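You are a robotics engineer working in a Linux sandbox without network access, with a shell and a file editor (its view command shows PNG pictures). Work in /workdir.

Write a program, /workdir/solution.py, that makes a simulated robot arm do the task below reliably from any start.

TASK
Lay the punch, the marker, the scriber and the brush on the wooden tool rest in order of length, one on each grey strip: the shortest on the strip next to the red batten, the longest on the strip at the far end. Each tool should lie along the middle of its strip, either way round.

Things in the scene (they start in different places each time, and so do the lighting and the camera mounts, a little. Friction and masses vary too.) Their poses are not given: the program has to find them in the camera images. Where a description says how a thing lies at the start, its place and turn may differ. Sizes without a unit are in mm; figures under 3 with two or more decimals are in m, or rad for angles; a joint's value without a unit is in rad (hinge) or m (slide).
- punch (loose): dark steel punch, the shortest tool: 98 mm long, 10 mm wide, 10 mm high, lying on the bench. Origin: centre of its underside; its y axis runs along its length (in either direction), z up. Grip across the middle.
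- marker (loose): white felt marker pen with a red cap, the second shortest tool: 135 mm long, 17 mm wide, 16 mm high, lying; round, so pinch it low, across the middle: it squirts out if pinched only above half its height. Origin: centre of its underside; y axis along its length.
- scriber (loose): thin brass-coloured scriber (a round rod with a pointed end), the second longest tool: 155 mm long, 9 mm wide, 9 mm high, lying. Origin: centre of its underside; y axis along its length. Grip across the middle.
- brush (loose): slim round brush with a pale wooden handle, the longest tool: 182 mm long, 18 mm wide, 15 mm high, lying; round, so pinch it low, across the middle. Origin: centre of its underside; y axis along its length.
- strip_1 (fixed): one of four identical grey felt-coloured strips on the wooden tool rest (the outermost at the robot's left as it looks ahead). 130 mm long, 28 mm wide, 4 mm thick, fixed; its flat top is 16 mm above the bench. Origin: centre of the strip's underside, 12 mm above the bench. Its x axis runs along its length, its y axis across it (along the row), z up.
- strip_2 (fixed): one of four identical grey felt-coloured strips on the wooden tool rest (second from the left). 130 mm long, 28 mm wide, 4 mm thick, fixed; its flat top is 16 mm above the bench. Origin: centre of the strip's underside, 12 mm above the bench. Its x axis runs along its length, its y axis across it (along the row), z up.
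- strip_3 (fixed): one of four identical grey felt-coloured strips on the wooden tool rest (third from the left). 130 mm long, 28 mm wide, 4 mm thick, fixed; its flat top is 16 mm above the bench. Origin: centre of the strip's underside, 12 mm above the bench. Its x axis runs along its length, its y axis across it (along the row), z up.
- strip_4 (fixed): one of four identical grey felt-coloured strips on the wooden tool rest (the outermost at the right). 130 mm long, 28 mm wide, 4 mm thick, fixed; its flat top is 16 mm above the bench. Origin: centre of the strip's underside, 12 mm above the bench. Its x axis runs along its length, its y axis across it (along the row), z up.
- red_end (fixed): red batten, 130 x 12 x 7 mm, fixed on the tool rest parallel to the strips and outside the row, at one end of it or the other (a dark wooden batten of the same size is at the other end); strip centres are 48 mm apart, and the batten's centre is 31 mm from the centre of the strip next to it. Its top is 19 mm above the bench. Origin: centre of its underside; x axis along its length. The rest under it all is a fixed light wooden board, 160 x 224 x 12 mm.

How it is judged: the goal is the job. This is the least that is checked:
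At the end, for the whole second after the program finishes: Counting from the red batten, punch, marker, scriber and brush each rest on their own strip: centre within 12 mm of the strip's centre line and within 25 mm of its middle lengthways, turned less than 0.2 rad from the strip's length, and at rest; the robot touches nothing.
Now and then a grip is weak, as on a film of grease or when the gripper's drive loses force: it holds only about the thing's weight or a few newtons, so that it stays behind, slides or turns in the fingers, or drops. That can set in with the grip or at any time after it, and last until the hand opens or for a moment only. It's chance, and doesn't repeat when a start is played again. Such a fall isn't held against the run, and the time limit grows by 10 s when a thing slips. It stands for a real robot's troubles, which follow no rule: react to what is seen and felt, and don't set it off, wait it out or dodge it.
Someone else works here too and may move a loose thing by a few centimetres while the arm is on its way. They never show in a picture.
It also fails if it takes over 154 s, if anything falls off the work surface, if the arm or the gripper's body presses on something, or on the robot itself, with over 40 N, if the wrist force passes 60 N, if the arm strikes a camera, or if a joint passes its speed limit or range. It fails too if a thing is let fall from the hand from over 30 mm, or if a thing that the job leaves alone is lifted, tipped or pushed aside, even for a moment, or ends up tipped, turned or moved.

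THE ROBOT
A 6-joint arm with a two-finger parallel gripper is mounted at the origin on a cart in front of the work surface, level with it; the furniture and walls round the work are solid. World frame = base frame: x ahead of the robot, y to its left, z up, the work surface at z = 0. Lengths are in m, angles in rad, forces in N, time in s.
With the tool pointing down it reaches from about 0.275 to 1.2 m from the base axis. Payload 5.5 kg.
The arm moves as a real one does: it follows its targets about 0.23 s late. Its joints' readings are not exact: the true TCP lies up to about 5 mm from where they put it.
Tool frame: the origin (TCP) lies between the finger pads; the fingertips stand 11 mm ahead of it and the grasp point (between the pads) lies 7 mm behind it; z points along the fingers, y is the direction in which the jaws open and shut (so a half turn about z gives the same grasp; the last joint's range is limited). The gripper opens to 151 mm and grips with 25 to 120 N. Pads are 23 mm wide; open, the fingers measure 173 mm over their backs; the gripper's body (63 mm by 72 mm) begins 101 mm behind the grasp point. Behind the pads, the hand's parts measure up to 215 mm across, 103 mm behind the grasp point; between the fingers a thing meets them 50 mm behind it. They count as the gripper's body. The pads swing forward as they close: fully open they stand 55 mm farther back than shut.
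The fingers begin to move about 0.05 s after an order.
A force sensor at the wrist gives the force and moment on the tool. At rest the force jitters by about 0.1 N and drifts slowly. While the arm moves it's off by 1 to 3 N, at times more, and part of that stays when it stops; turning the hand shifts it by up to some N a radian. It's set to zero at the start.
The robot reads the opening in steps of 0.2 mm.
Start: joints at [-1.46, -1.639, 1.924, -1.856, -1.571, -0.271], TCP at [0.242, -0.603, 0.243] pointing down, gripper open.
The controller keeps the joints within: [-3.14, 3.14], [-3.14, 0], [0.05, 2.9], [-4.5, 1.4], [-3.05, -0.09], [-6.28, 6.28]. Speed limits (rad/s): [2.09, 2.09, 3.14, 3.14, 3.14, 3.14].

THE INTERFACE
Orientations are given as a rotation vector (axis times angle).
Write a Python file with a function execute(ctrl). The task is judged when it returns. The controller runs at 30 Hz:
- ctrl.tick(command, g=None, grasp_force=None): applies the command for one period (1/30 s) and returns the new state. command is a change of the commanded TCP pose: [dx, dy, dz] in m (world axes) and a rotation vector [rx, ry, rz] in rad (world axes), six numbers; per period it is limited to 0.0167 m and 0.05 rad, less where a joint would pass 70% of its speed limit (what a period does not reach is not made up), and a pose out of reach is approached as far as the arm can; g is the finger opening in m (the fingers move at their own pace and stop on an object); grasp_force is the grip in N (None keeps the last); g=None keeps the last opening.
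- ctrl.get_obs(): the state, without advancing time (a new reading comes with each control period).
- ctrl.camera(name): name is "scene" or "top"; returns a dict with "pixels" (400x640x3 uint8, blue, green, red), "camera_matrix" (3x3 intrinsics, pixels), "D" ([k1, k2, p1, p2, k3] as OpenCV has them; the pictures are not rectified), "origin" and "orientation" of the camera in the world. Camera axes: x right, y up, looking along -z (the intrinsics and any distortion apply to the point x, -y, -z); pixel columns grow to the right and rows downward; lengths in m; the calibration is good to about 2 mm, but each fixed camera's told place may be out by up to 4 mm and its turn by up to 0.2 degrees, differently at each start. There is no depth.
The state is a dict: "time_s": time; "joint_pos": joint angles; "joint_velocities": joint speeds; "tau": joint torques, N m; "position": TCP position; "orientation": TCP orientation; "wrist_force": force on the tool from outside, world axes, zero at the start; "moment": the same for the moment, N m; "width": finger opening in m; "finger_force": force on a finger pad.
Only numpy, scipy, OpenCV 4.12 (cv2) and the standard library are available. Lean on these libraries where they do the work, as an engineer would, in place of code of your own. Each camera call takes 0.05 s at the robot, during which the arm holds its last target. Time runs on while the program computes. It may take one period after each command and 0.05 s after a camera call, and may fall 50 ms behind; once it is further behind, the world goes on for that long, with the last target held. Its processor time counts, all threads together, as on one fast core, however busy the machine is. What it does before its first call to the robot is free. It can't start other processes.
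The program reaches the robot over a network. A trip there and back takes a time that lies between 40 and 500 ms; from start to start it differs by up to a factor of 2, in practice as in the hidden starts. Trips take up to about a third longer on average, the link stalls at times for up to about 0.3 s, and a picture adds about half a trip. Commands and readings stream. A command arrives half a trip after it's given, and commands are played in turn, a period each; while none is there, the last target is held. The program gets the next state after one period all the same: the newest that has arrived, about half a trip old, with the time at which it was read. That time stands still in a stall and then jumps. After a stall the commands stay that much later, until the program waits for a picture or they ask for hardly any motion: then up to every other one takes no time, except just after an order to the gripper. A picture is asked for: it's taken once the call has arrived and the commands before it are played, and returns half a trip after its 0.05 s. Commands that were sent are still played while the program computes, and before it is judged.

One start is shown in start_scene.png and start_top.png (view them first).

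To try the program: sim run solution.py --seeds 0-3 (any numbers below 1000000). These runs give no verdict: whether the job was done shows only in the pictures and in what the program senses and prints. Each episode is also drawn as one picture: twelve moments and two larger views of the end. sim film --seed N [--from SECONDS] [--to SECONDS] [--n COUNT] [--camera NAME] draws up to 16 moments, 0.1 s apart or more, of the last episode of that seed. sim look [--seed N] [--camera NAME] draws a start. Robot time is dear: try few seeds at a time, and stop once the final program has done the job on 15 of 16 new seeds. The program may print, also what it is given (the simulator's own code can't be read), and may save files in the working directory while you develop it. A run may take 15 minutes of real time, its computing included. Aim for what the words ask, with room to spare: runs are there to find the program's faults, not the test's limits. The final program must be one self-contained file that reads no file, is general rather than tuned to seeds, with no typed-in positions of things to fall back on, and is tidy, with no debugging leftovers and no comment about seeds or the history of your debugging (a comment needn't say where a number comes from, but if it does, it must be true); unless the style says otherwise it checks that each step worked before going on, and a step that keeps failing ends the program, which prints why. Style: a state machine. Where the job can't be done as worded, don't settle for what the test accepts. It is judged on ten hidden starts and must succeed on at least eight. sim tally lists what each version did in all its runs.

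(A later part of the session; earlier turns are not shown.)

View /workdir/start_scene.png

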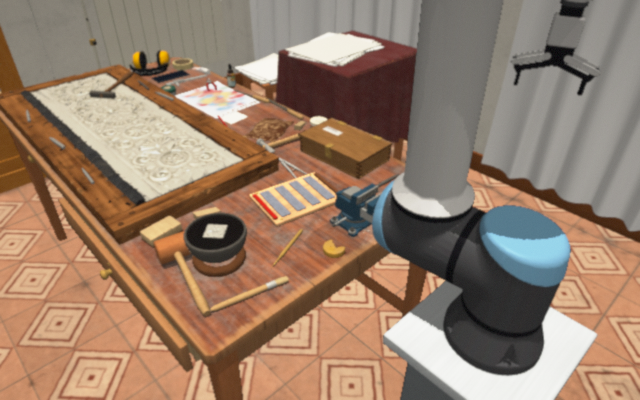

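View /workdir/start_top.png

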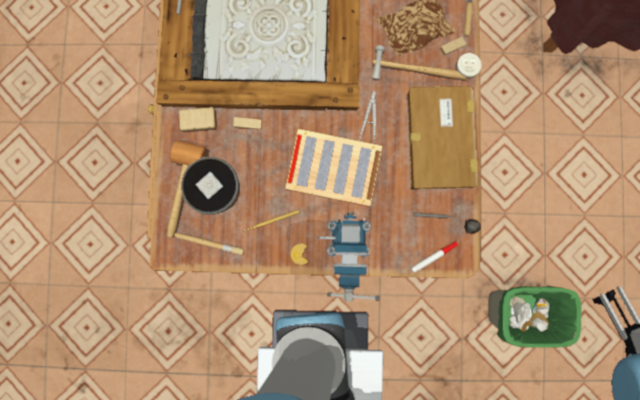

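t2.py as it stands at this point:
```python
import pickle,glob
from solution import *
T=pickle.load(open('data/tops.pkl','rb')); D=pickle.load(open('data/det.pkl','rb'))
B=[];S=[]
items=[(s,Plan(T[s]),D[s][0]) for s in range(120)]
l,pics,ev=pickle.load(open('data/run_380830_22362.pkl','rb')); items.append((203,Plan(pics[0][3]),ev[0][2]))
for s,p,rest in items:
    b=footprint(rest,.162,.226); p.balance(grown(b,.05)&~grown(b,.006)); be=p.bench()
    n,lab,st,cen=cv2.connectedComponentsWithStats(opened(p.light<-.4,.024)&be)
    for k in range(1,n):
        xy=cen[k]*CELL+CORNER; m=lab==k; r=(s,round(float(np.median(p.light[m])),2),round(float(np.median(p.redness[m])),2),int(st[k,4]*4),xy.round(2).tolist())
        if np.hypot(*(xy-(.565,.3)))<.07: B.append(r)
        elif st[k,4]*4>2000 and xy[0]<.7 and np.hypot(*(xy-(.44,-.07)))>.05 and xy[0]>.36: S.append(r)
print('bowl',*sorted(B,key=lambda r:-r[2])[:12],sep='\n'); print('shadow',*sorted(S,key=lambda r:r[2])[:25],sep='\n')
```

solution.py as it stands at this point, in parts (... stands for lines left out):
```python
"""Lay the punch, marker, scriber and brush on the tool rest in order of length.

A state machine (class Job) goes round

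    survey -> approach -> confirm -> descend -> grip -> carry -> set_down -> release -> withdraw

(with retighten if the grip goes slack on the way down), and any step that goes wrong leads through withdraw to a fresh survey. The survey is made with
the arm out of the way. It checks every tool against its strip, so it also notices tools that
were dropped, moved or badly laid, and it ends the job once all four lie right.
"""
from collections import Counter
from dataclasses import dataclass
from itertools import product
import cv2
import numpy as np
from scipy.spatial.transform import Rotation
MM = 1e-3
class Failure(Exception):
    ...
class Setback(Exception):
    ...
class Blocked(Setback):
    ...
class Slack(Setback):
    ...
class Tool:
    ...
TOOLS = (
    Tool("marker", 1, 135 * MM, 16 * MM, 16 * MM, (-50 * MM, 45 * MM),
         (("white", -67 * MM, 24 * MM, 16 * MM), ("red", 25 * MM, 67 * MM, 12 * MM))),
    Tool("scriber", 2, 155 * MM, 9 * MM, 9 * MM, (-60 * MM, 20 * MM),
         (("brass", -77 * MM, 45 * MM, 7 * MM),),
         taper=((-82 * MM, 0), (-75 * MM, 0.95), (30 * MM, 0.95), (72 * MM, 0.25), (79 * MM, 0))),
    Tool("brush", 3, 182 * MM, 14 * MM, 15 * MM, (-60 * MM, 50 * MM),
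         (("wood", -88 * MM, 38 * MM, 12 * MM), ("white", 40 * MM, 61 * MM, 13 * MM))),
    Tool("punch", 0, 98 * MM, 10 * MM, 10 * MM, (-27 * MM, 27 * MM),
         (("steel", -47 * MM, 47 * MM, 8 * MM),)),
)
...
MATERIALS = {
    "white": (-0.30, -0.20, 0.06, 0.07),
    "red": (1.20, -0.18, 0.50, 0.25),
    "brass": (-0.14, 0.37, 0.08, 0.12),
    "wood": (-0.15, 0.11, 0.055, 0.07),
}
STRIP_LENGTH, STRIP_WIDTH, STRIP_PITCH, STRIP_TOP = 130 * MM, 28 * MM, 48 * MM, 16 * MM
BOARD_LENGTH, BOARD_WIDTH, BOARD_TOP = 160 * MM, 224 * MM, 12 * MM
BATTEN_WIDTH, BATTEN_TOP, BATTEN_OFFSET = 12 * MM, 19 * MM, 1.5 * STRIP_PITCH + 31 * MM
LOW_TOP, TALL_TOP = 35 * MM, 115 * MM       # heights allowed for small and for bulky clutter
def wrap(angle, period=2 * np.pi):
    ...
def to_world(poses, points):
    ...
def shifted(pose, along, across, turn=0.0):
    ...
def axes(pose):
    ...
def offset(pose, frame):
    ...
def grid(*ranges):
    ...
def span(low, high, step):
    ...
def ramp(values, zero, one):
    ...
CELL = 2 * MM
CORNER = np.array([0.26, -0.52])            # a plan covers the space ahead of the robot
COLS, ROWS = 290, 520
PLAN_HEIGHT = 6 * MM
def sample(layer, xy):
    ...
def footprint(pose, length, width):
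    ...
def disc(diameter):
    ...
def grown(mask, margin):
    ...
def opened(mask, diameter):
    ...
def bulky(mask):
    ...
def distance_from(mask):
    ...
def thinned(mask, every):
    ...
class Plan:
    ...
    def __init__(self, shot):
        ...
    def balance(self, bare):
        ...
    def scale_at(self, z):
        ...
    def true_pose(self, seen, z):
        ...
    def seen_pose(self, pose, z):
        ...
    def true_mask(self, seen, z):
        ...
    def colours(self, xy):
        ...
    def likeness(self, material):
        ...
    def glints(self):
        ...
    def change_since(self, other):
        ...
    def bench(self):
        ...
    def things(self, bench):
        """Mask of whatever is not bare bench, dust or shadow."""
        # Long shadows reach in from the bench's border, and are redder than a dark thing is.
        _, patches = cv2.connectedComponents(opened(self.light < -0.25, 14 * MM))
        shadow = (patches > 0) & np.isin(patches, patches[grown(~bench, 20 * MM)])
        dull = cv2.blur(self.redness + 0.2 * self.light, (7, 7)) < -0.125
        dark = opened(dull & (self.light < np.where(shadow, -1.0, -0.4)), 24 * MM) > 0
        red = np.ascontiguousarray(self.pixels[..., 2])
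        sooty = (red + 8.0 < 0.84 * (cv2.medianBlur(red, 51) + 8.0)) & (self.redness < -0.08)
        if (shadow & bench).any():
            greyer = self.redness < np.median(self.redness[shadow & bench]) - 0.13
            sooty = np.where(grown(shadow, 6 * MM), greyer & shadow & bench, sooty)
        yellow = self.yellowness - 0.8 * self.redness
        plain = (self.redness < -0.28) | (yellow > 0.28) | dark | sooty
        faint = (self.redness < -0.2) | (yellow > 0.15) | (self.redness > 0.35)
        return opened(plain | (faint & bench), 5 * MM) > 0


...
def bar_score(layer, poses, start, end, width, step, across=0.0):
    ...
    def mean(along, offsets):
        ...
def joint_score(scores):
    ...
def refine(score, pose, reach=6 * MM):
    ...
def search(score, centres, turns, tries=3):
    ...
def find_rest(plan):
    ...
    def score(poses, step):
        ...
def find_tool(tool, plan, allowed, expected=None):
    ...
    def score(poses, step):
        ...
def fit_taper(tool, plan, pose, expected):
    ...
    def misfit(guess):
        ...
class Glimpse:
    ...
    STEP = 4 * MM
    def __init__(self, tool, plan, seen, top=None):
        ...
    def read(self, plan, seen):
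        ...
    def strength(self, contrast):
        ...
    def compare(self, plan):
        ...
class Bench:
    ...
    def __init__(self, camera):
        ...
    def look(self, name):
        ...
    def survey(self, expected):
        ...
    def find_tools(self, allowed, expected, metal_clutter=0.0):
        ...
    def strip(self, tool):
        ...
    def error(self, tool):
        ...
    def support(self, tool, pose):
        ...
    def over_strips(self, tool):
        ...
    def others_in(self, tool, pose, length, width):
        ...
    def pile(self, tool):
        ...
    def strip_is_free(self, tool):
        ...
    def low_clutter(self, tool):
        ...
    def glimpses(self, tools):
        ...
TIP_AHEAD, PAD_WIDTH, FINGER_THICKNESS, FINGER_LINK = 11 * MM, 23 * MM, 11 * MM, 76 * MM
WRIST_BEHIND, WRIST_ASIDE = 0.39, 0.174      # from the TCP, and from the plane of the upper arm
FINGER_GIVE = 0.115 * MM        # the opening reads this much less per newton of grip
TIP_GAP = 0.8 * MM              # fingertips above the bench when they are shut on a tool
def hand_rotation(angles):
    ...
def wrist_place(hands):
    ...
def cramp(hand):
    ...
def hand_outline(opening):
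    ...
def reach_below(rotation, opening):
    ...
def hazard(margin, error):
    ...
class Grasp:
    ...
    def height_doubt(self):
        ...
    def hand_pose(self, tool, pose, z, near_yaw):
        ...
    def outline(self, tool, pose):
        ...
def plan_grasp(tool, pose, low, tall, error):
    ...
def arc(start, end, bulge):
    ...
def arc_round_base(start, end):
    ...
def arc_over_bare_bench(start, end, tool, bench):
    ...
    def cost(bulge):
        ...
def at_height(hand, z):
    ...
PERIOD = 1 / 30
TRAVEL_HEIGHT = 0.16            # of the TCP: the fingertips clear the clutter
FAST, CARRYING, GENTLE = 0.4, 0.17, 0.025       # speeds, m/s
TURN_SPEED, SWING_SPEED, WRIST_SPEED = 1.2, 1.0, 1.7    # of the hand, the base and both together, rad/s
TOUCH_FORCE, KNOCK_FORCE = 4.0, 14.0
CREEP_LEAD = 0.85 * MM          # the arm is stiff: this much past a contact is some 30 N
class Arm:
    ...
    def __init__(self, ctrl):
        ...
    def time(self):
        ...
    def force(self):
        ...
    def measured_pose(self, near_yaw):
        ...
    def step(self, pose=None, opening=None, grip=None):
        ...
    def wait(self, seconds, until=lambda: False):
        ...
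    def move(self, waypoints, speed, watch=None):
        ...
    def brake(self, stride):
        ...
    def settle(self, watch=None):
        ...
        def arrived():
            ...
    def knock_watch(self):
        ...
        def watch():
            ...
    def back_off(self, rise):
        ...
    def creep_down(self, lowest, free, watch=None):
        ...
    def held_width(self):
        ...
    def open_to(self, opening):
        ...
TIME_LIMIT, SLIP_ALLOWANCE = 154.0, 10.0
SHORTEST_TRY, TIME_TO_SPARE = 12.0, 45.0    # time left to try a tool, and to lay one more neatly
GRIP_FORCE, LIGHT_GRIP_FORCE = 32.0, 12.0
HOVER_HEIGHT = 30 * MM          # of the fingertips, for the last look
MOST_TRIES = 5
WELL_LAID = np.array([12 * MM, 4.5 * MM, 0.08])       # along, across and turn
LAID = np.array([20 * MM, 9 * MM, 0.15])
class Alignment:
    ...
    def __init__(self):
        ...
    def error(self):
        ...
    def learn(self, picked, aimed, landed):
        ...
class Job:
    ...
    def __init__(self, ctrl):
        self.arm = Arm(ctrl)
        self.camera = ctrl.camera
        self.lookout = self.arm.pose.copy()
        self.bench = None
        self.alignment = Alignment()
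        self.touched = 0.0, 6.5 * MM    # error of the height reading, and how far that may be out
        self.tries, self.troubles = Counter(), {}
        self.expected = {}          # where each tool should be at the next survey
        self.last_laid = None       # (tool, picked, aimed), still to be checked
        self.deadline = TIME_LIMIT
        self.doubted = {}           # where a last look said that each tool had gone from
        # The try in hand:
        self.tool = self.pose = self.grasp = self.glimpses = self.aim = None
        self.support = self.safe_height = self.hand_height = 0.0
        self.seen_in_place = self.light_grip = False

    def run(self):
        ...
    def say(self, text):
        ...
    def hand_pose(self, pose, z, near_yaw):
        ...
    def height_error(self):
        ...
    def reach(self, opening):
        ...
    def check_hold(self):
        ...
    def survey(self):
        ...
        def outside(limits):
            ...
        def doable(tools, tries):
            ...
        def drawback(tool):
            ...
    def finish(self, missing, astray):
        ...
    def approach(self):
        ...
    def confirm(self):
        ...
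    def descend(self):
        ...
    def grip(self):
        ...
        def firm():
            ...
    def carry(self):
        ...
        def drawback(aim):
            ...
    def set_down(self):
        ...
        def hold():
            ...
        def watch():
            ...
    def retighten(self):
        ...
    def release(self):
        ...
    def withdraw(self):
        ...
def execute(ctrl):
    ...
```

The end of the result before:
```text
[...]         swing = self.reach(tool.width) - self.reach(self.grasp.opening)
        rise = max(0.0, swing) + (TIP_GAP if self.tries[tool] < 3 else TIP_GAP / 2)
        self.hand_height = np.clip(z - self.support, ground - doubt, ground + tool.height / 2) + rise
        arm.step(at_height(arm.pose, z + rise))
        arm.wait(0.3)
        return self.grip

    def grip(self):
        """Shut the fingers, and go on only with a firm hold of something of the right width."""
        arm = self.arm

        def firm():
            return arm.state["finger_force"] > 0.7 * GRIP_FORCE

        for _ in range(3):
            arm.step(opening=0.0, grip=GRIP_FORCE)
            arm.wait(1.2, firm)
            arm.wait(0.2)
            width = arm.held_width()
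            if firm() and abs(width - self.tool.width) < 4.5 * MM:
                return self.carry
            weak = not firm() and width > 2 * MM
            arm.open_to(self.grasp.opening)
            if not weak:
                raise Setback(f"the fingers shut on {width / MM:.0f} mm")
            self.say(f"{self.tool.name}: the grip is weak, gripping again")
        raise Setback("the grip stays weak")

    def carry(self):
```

```bash
cd /workdir; python3 - <<'E'
s=open('solution.py').read()
i=s.index("(with retighten"); j=s.index('"""\nfrom coll')
s=s[:i]+'''with a detour through retighten if the grip goes slack on the way down. Any step that goes
wrong leads through withdraw to a fresh survey. The survey is made with the arm out of the way
and checks every tool against its strip, so it also notices tools that were dropped, moved or
badly laid. It ends the job once all four lie right, or says why they cannot be made to.
'''+s[j:]
s=s.replace('''        # The try in hand:
''','''        # The current try:
''').replace("    # States\n\n","")
open('solution.py','w').write(s)
E
for s in $(seq 1000 1119); do p=$(sim look --seed $s --camera top | awk '{print $2}'); mv $p data/look_top_$s.png; done
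sed -e 's/range(120)/range(1000,1120)/' -e 's/tops.pkl/tops2.pkl/' calib.py > calib2.py; python3 calib2.py
cat > vt2.py <<'E'
import pickle
import solution as S
from solution import *
from multiprocessing import Pool
cv2.setNumThreads(1)
T=pickle.load(open('data/tops2.pkl','rb')); T.update(pickle.load(open('data/tops.pkl','rb')))
Q=[]; _s=S.search; _f=S.find_tool
def srch(*a,**k):
    r=_s(*a,**k); Q.append(r[1]); return r
def ft(tool,plan,allowed,e=None):
    r=_f(tool,plan,allowed,e)
    if r is not None: _f(tool,plan,allowed*~footprint(r,tool.length+.01,tool.width+.012),e)
    else: Q.append(0)
    return r
S.search=srch; S.find_tool=ft
def one(s):
    Q.clear(); b=Bench(lambda n:T[s])
    g={t.name:plan_grasp(t,b.poses[t],b.low_clutter(t),b.tall,.003).cost for t in b.poses}
    im=b.plan.pixels.copy()
    for t,p in b.seen.items(): cv2.polylines(im,[((to_world(p,np.array([(1,1),(1,-1),(-1,-1),(-1,1)])*(t.length/2,.013))-CORNER)/CELL).astype('i4')],True,(0,255,0),1)
    cv2.drawContours(im,cv2.findContours((b.tall<0).astype('u1'),1,1)[0],-1,(255,0,0),1)
    im=im.transpose(1,0,2)[::-1,::-1][50:270,30:-30].copy(); cv2.putText(im,str(s),(5,20),0,.6,(255,255,255),2)
    return list(Q),g,im
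K=list(T); out=Pool(4).map(one,K); q=np.array([o[0] for o in out]); show=[]
print('rest',q[:,0].min())
for i,t in enumerate(TOOLS):
    a,f=q[:,1+2*i],q[:,2+2*i]; o=np.argsort(a-f)[:5]; print(t.name,[(K[k],round(a[k],2).item(),round(f[k],2).item()) for k in o]); show+=[k for k in o[:(4 if i==3 else 1)]]
c=sorted([(round(float(v),2),K[k],n,k) for k,o in enumerate(out) for n,v in o[1].items()])[::-1][:12]; print([x[:3] for x in c]); show+=[x[3] for x in c[:9]]
cv2.imwrite('a.png',np.vstack([np.hstack([out[k][2] for k in show[i*4:i*4+4]]) for i in range(4)]))
E
python3 vt2.py
```

View /workdir/a.png

```text
rest 0.6614036560058594
marker [(1077, 0.47, 0.09), (1007, 0.49, 0.07), (1031, 0.57, 0.1), (1081, 0.57, 0.08), (1118, 0.59, 0.1)]
scriber [(71, 0.58, 0.12), (1007, 0.62, 0.12), (1090, 0.67, 0.16), (1088, 0.68, 0.15), (20, 0.65, 0.12)]
brush [(1081, 0.48, 0.09), (71, 0.51, 0.1), (1030, 0.62, 0.19), (1074, 0.73, 0.22), (1010, 0.65, 0.13)]
punch [(1081, 0.37, 0.07), (20, 0.4, 0.09), (1000, 0.76, 0.36), (1077, 0.65, 0.23), (8, 0.77, 0.35)]
[(1.06, 46, 'punch'), (0.75, 72, 'punch'), (0.73, 9, 'scriber'), (0.66, 1086, 'punch'), (0.66, 34, 'marker'), (0.62, 110, 'brush'), (0.54, 47, 'scriber'), (0.48, 1096, 'marker'), (0.48, 1047, 'brush'), (0.47, 1054, 'punch'), (0.45, 27, 'scriber'), (0.41, 46, 'scriber')]
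```

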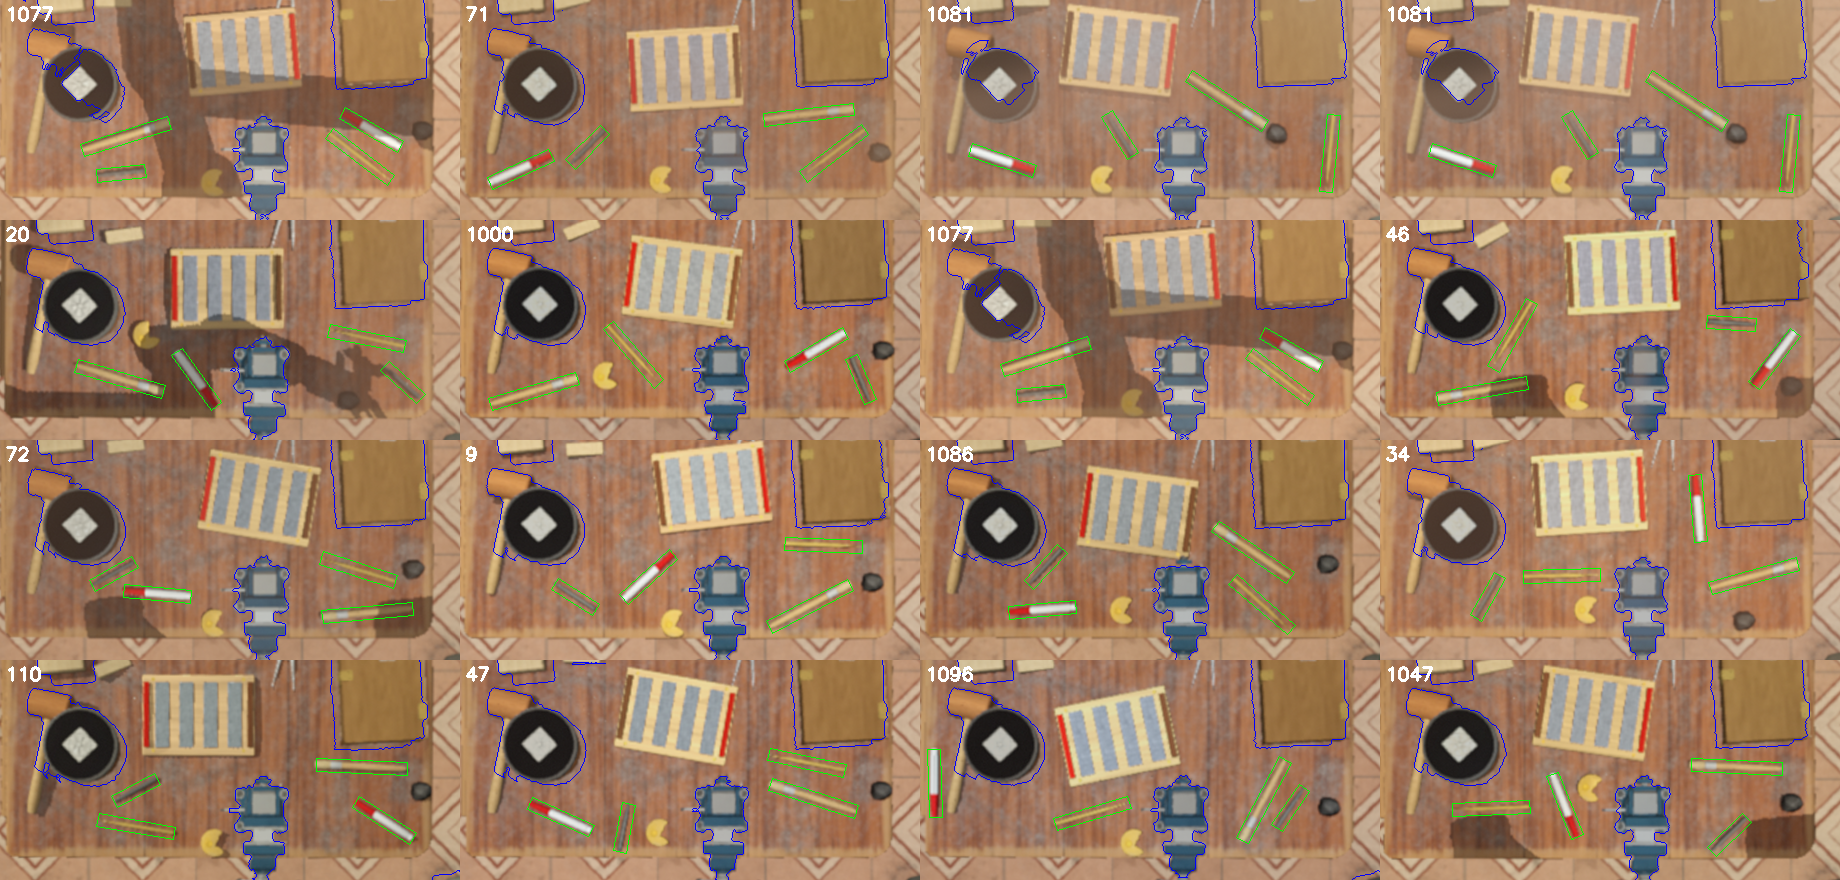

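```bash
cd /workdir; cat > t3.py <<'E'
import pickle
from solution import *
from multiprocessing import Pool
cv2.setNumThreads(1)
T=pickle.load(open('data/tops2.pkl','rb')); T.update(pickle.load(open('data/tops.pkl','rb')))
T[203]=pickle.load(open('data/run_380830_22362.pkl','rb'))[1][0][3]
def one(s):
    p=Plan(T[s]); rest=find_rest(p); b=footprint(rest,.162,.226); p.balance(grown(b,.05)&~grown(b,.006)); bu=bulky(p.things(p.bench())&~grown(b,.008))
    th=np.linspace(0,6.28,30); c=p.seen_pose(np.array([.554,.281,0]),.09); ring=(c[:2]+.055*np.c_[np.cos(th),np.sin(th)])[None]
    free=footprint(np.array([.42,.22,0]),.11,.36)|footprint(np.array([.455,-.28,0]),.17,.26)
    return s,round(float(sample(bu.astype('f4'),ring).mean()),2),int((bu&free).sum()),np.percentile(sample(p.light,ring),90).round(2).item(),np.percentile(sample(cv2.blur(p.redness+.2*p.light,(7,7)),ring),90).round(2).item()
o=Pool(4).map(one,list(T)); print('incomplete',[x for x in o if x[1]<.97]); print('false',[x[:3:2] for x in o if x[2]>20]); print(sorted(o,key=lambda x:-x[3])[:4],sorted(o,key=lambda x:-x[4])[:4])
E
python3 t3.py
sed -i 's/(7, 7)) < -0.125/(7, 7)) < -0.105/; s/np.where(shadow, -1.0, -0.4)/np.where(shadow, -1.0, -0.25)/' solution.py; python3 t3.py
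```

```text
incomplete [(1077, 0.37, 0, -0.3799999952316284, -0.11999999731779099), (1081, 0.37, 0, -0.3100000023841858, -0.10000000149011612)]
false []
[(1081, 0.37, 0, -0.3100000023841858, -0.10000000149011612), (1077, 0.37, 0, -0.3799999952316284, -0.11999999731779099), (1058, 1.0, 0, -0.5400000214576721, -0.17000000178813934), (115, 1.0, 0, -0.550000011920929, -0.14000000059604645)] [(1081, 0.37, 0, -0.3100000023841858, -0.10000000149011612), (1077, 0.37, 0, -0.3799999952316284, -0.11999999731779099), (115, 1.0, 0, -0.550000011920929, -0.14000000059604645), (1010, 1.0, 0, -0.7599999904632568, -0.1599999964237213)]
incomplete [(1081, 0.47, 0, -0.3100000023841858, -0.10000000149011612)]
false []
[(1081, 0.47, 0, -0.3100000023841858, -0.10000000149011612), (1077, 1.0, 0, -0.3799999952316284, -0.11999999731779099), (1058, 1.0, 0, -0.5400000214576721, -0.17000000178813934), (115, 1.0, 0, -0.550000011920929, -0.14000000059604645)] [(1081, 0.47, 0, -0.3100000023841858, -0.10000000149011612), (1077, 1.0, 0, -0.3799999952316284, -0.11999999731779099), (115, 1.0, 0, -0.550000011920929, -0.14000000059604645), (1010, 1.0, 0, -0.7599999904632568, -0.1599999964237213)]
```

```bash
cd /workdir; sed -i 's/(7, 7)) < -0.105/(7, 7)) < -0.095/' solution.py; python3 t3.py | head -2; sim run solution.py --seeds 300-303
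```

```text
incomplete []
false []
seed 300: ran (82.97 s, 0.52 s of it while the program computed)
  peaks (forces smoothed over 0.04 s; joint_speed as a share of its limit): {'wrist_N': 23.0, 'joint_speed': 0.39}; upsets: ['punch was moved 15 mm at 3.3 s']
  printed:
      21.4 s  marker: lies -0.3 mm off the centre line, 3.2 mm along, turned -0.02 rad
      41.0 s  punch: lies -0.8 mm off the centre line, 2.0 mm along, turned -0.01 rad
      60.9 s  scriber: lies 1.0 mm off the centre line, -0.4 mm along, turned -0.00 rad
      81.4 s  brush: lies 0.5 mm off the centre line, 0.1 mm along, turned 0.00 rad
      81.4 s  all four tools lie on their strips
seed 301: ran (114.29 s, 0.75 s of it while the program computed)
  peaks (forces smoothed over 0.04 s; joint_speed as a share of its limit): {'wrist_N': 20.13, 'joint_speed': 0.48}; upsets: ['punch was moved 23 mm at 29.5 s']
  printed:
      11.8 s  scriber: it slipped out of the fingers
      37.3 s  scriber: lies 3.7 mm off the centre line, 9.1 mm along, turned 0.01 rad
      41.1 s  marker: the marker is no longer where it was
      64.9 s  brush: lies 1.2 mm off the centre line, 4.4 mm along, turned 0.04 rad
      90.1 s  marker: lies 1.0 mm off the centre line, 0.8 mm along, turned 0.03 rad
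     112.7 s  punch: lies -1.0 mm off the centre line, -0.8 mm along, turned 0.02 rad
     112.7 s  all four tools lie on their strips
seed 302: ran (71.68 s, 0.81 s of it while the program computed)
  peaks (forces smoothed over 0.04 s; joint_speed as a share of its limit): {'wrist_N': 22.87, 'joint_speed': 0.53}; upsets: ['punch was moved 35 mm at 2.2 s']
  printed:
       3.4 s  punch: the punch is no longer where it was
      26.8 s  punch: lies -0.8 mm off the centre line, -4.8 mm along, turned -0.02 rad
      47.6 s  scriber: lies 0.9 mm off the centre line, 10.7 mm along, turned -0.04 rad
      70.1 s  brush: lies -2.0 mm off the centre line, 6.4 mm along, turned 0.03 rad
    Stopped: the marker is not to be seen
seed 303: ran (86.75 s, 0.42 s of it while the program computed)
  peaks (forces smoothed over 0.04 s; joint_speed as a share of its limit): {'wrist_N': 18.65, 'joint_speed': 0.38}
  printed:
      19.6 s  scriber: lies 0.6 mm off the centre line, 4.9 mm along, turned 0.01 rad
      41.9 s  punch: lies -0.8 mm off the centre line, -4.8 mm along, turned -0.01 rad
      65.6 s  brush: lies -0.1 mm off the centre line, 2.2 mm along, turned -0.01 rad
      85.2 s  marker: lies 0.2 mm off the centre line, 1.5 mm along, turned -0.01 rad
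      85.2 s  all four tools lie on their strips
seed 300 drawn, picture: /workdir/pics/film_21_300.png
seed 301 drawn, picture: /workdir/pics/film_21_301.png
seed 302 drawn, picture: /workdir/pics/film_21_302.png
seed 303 drawn, picture: /workdir/pics/film_21_303.png
4 run
```

View /workdir/pics/film_21_302.png

View /workdir/pics/film_21_301.png

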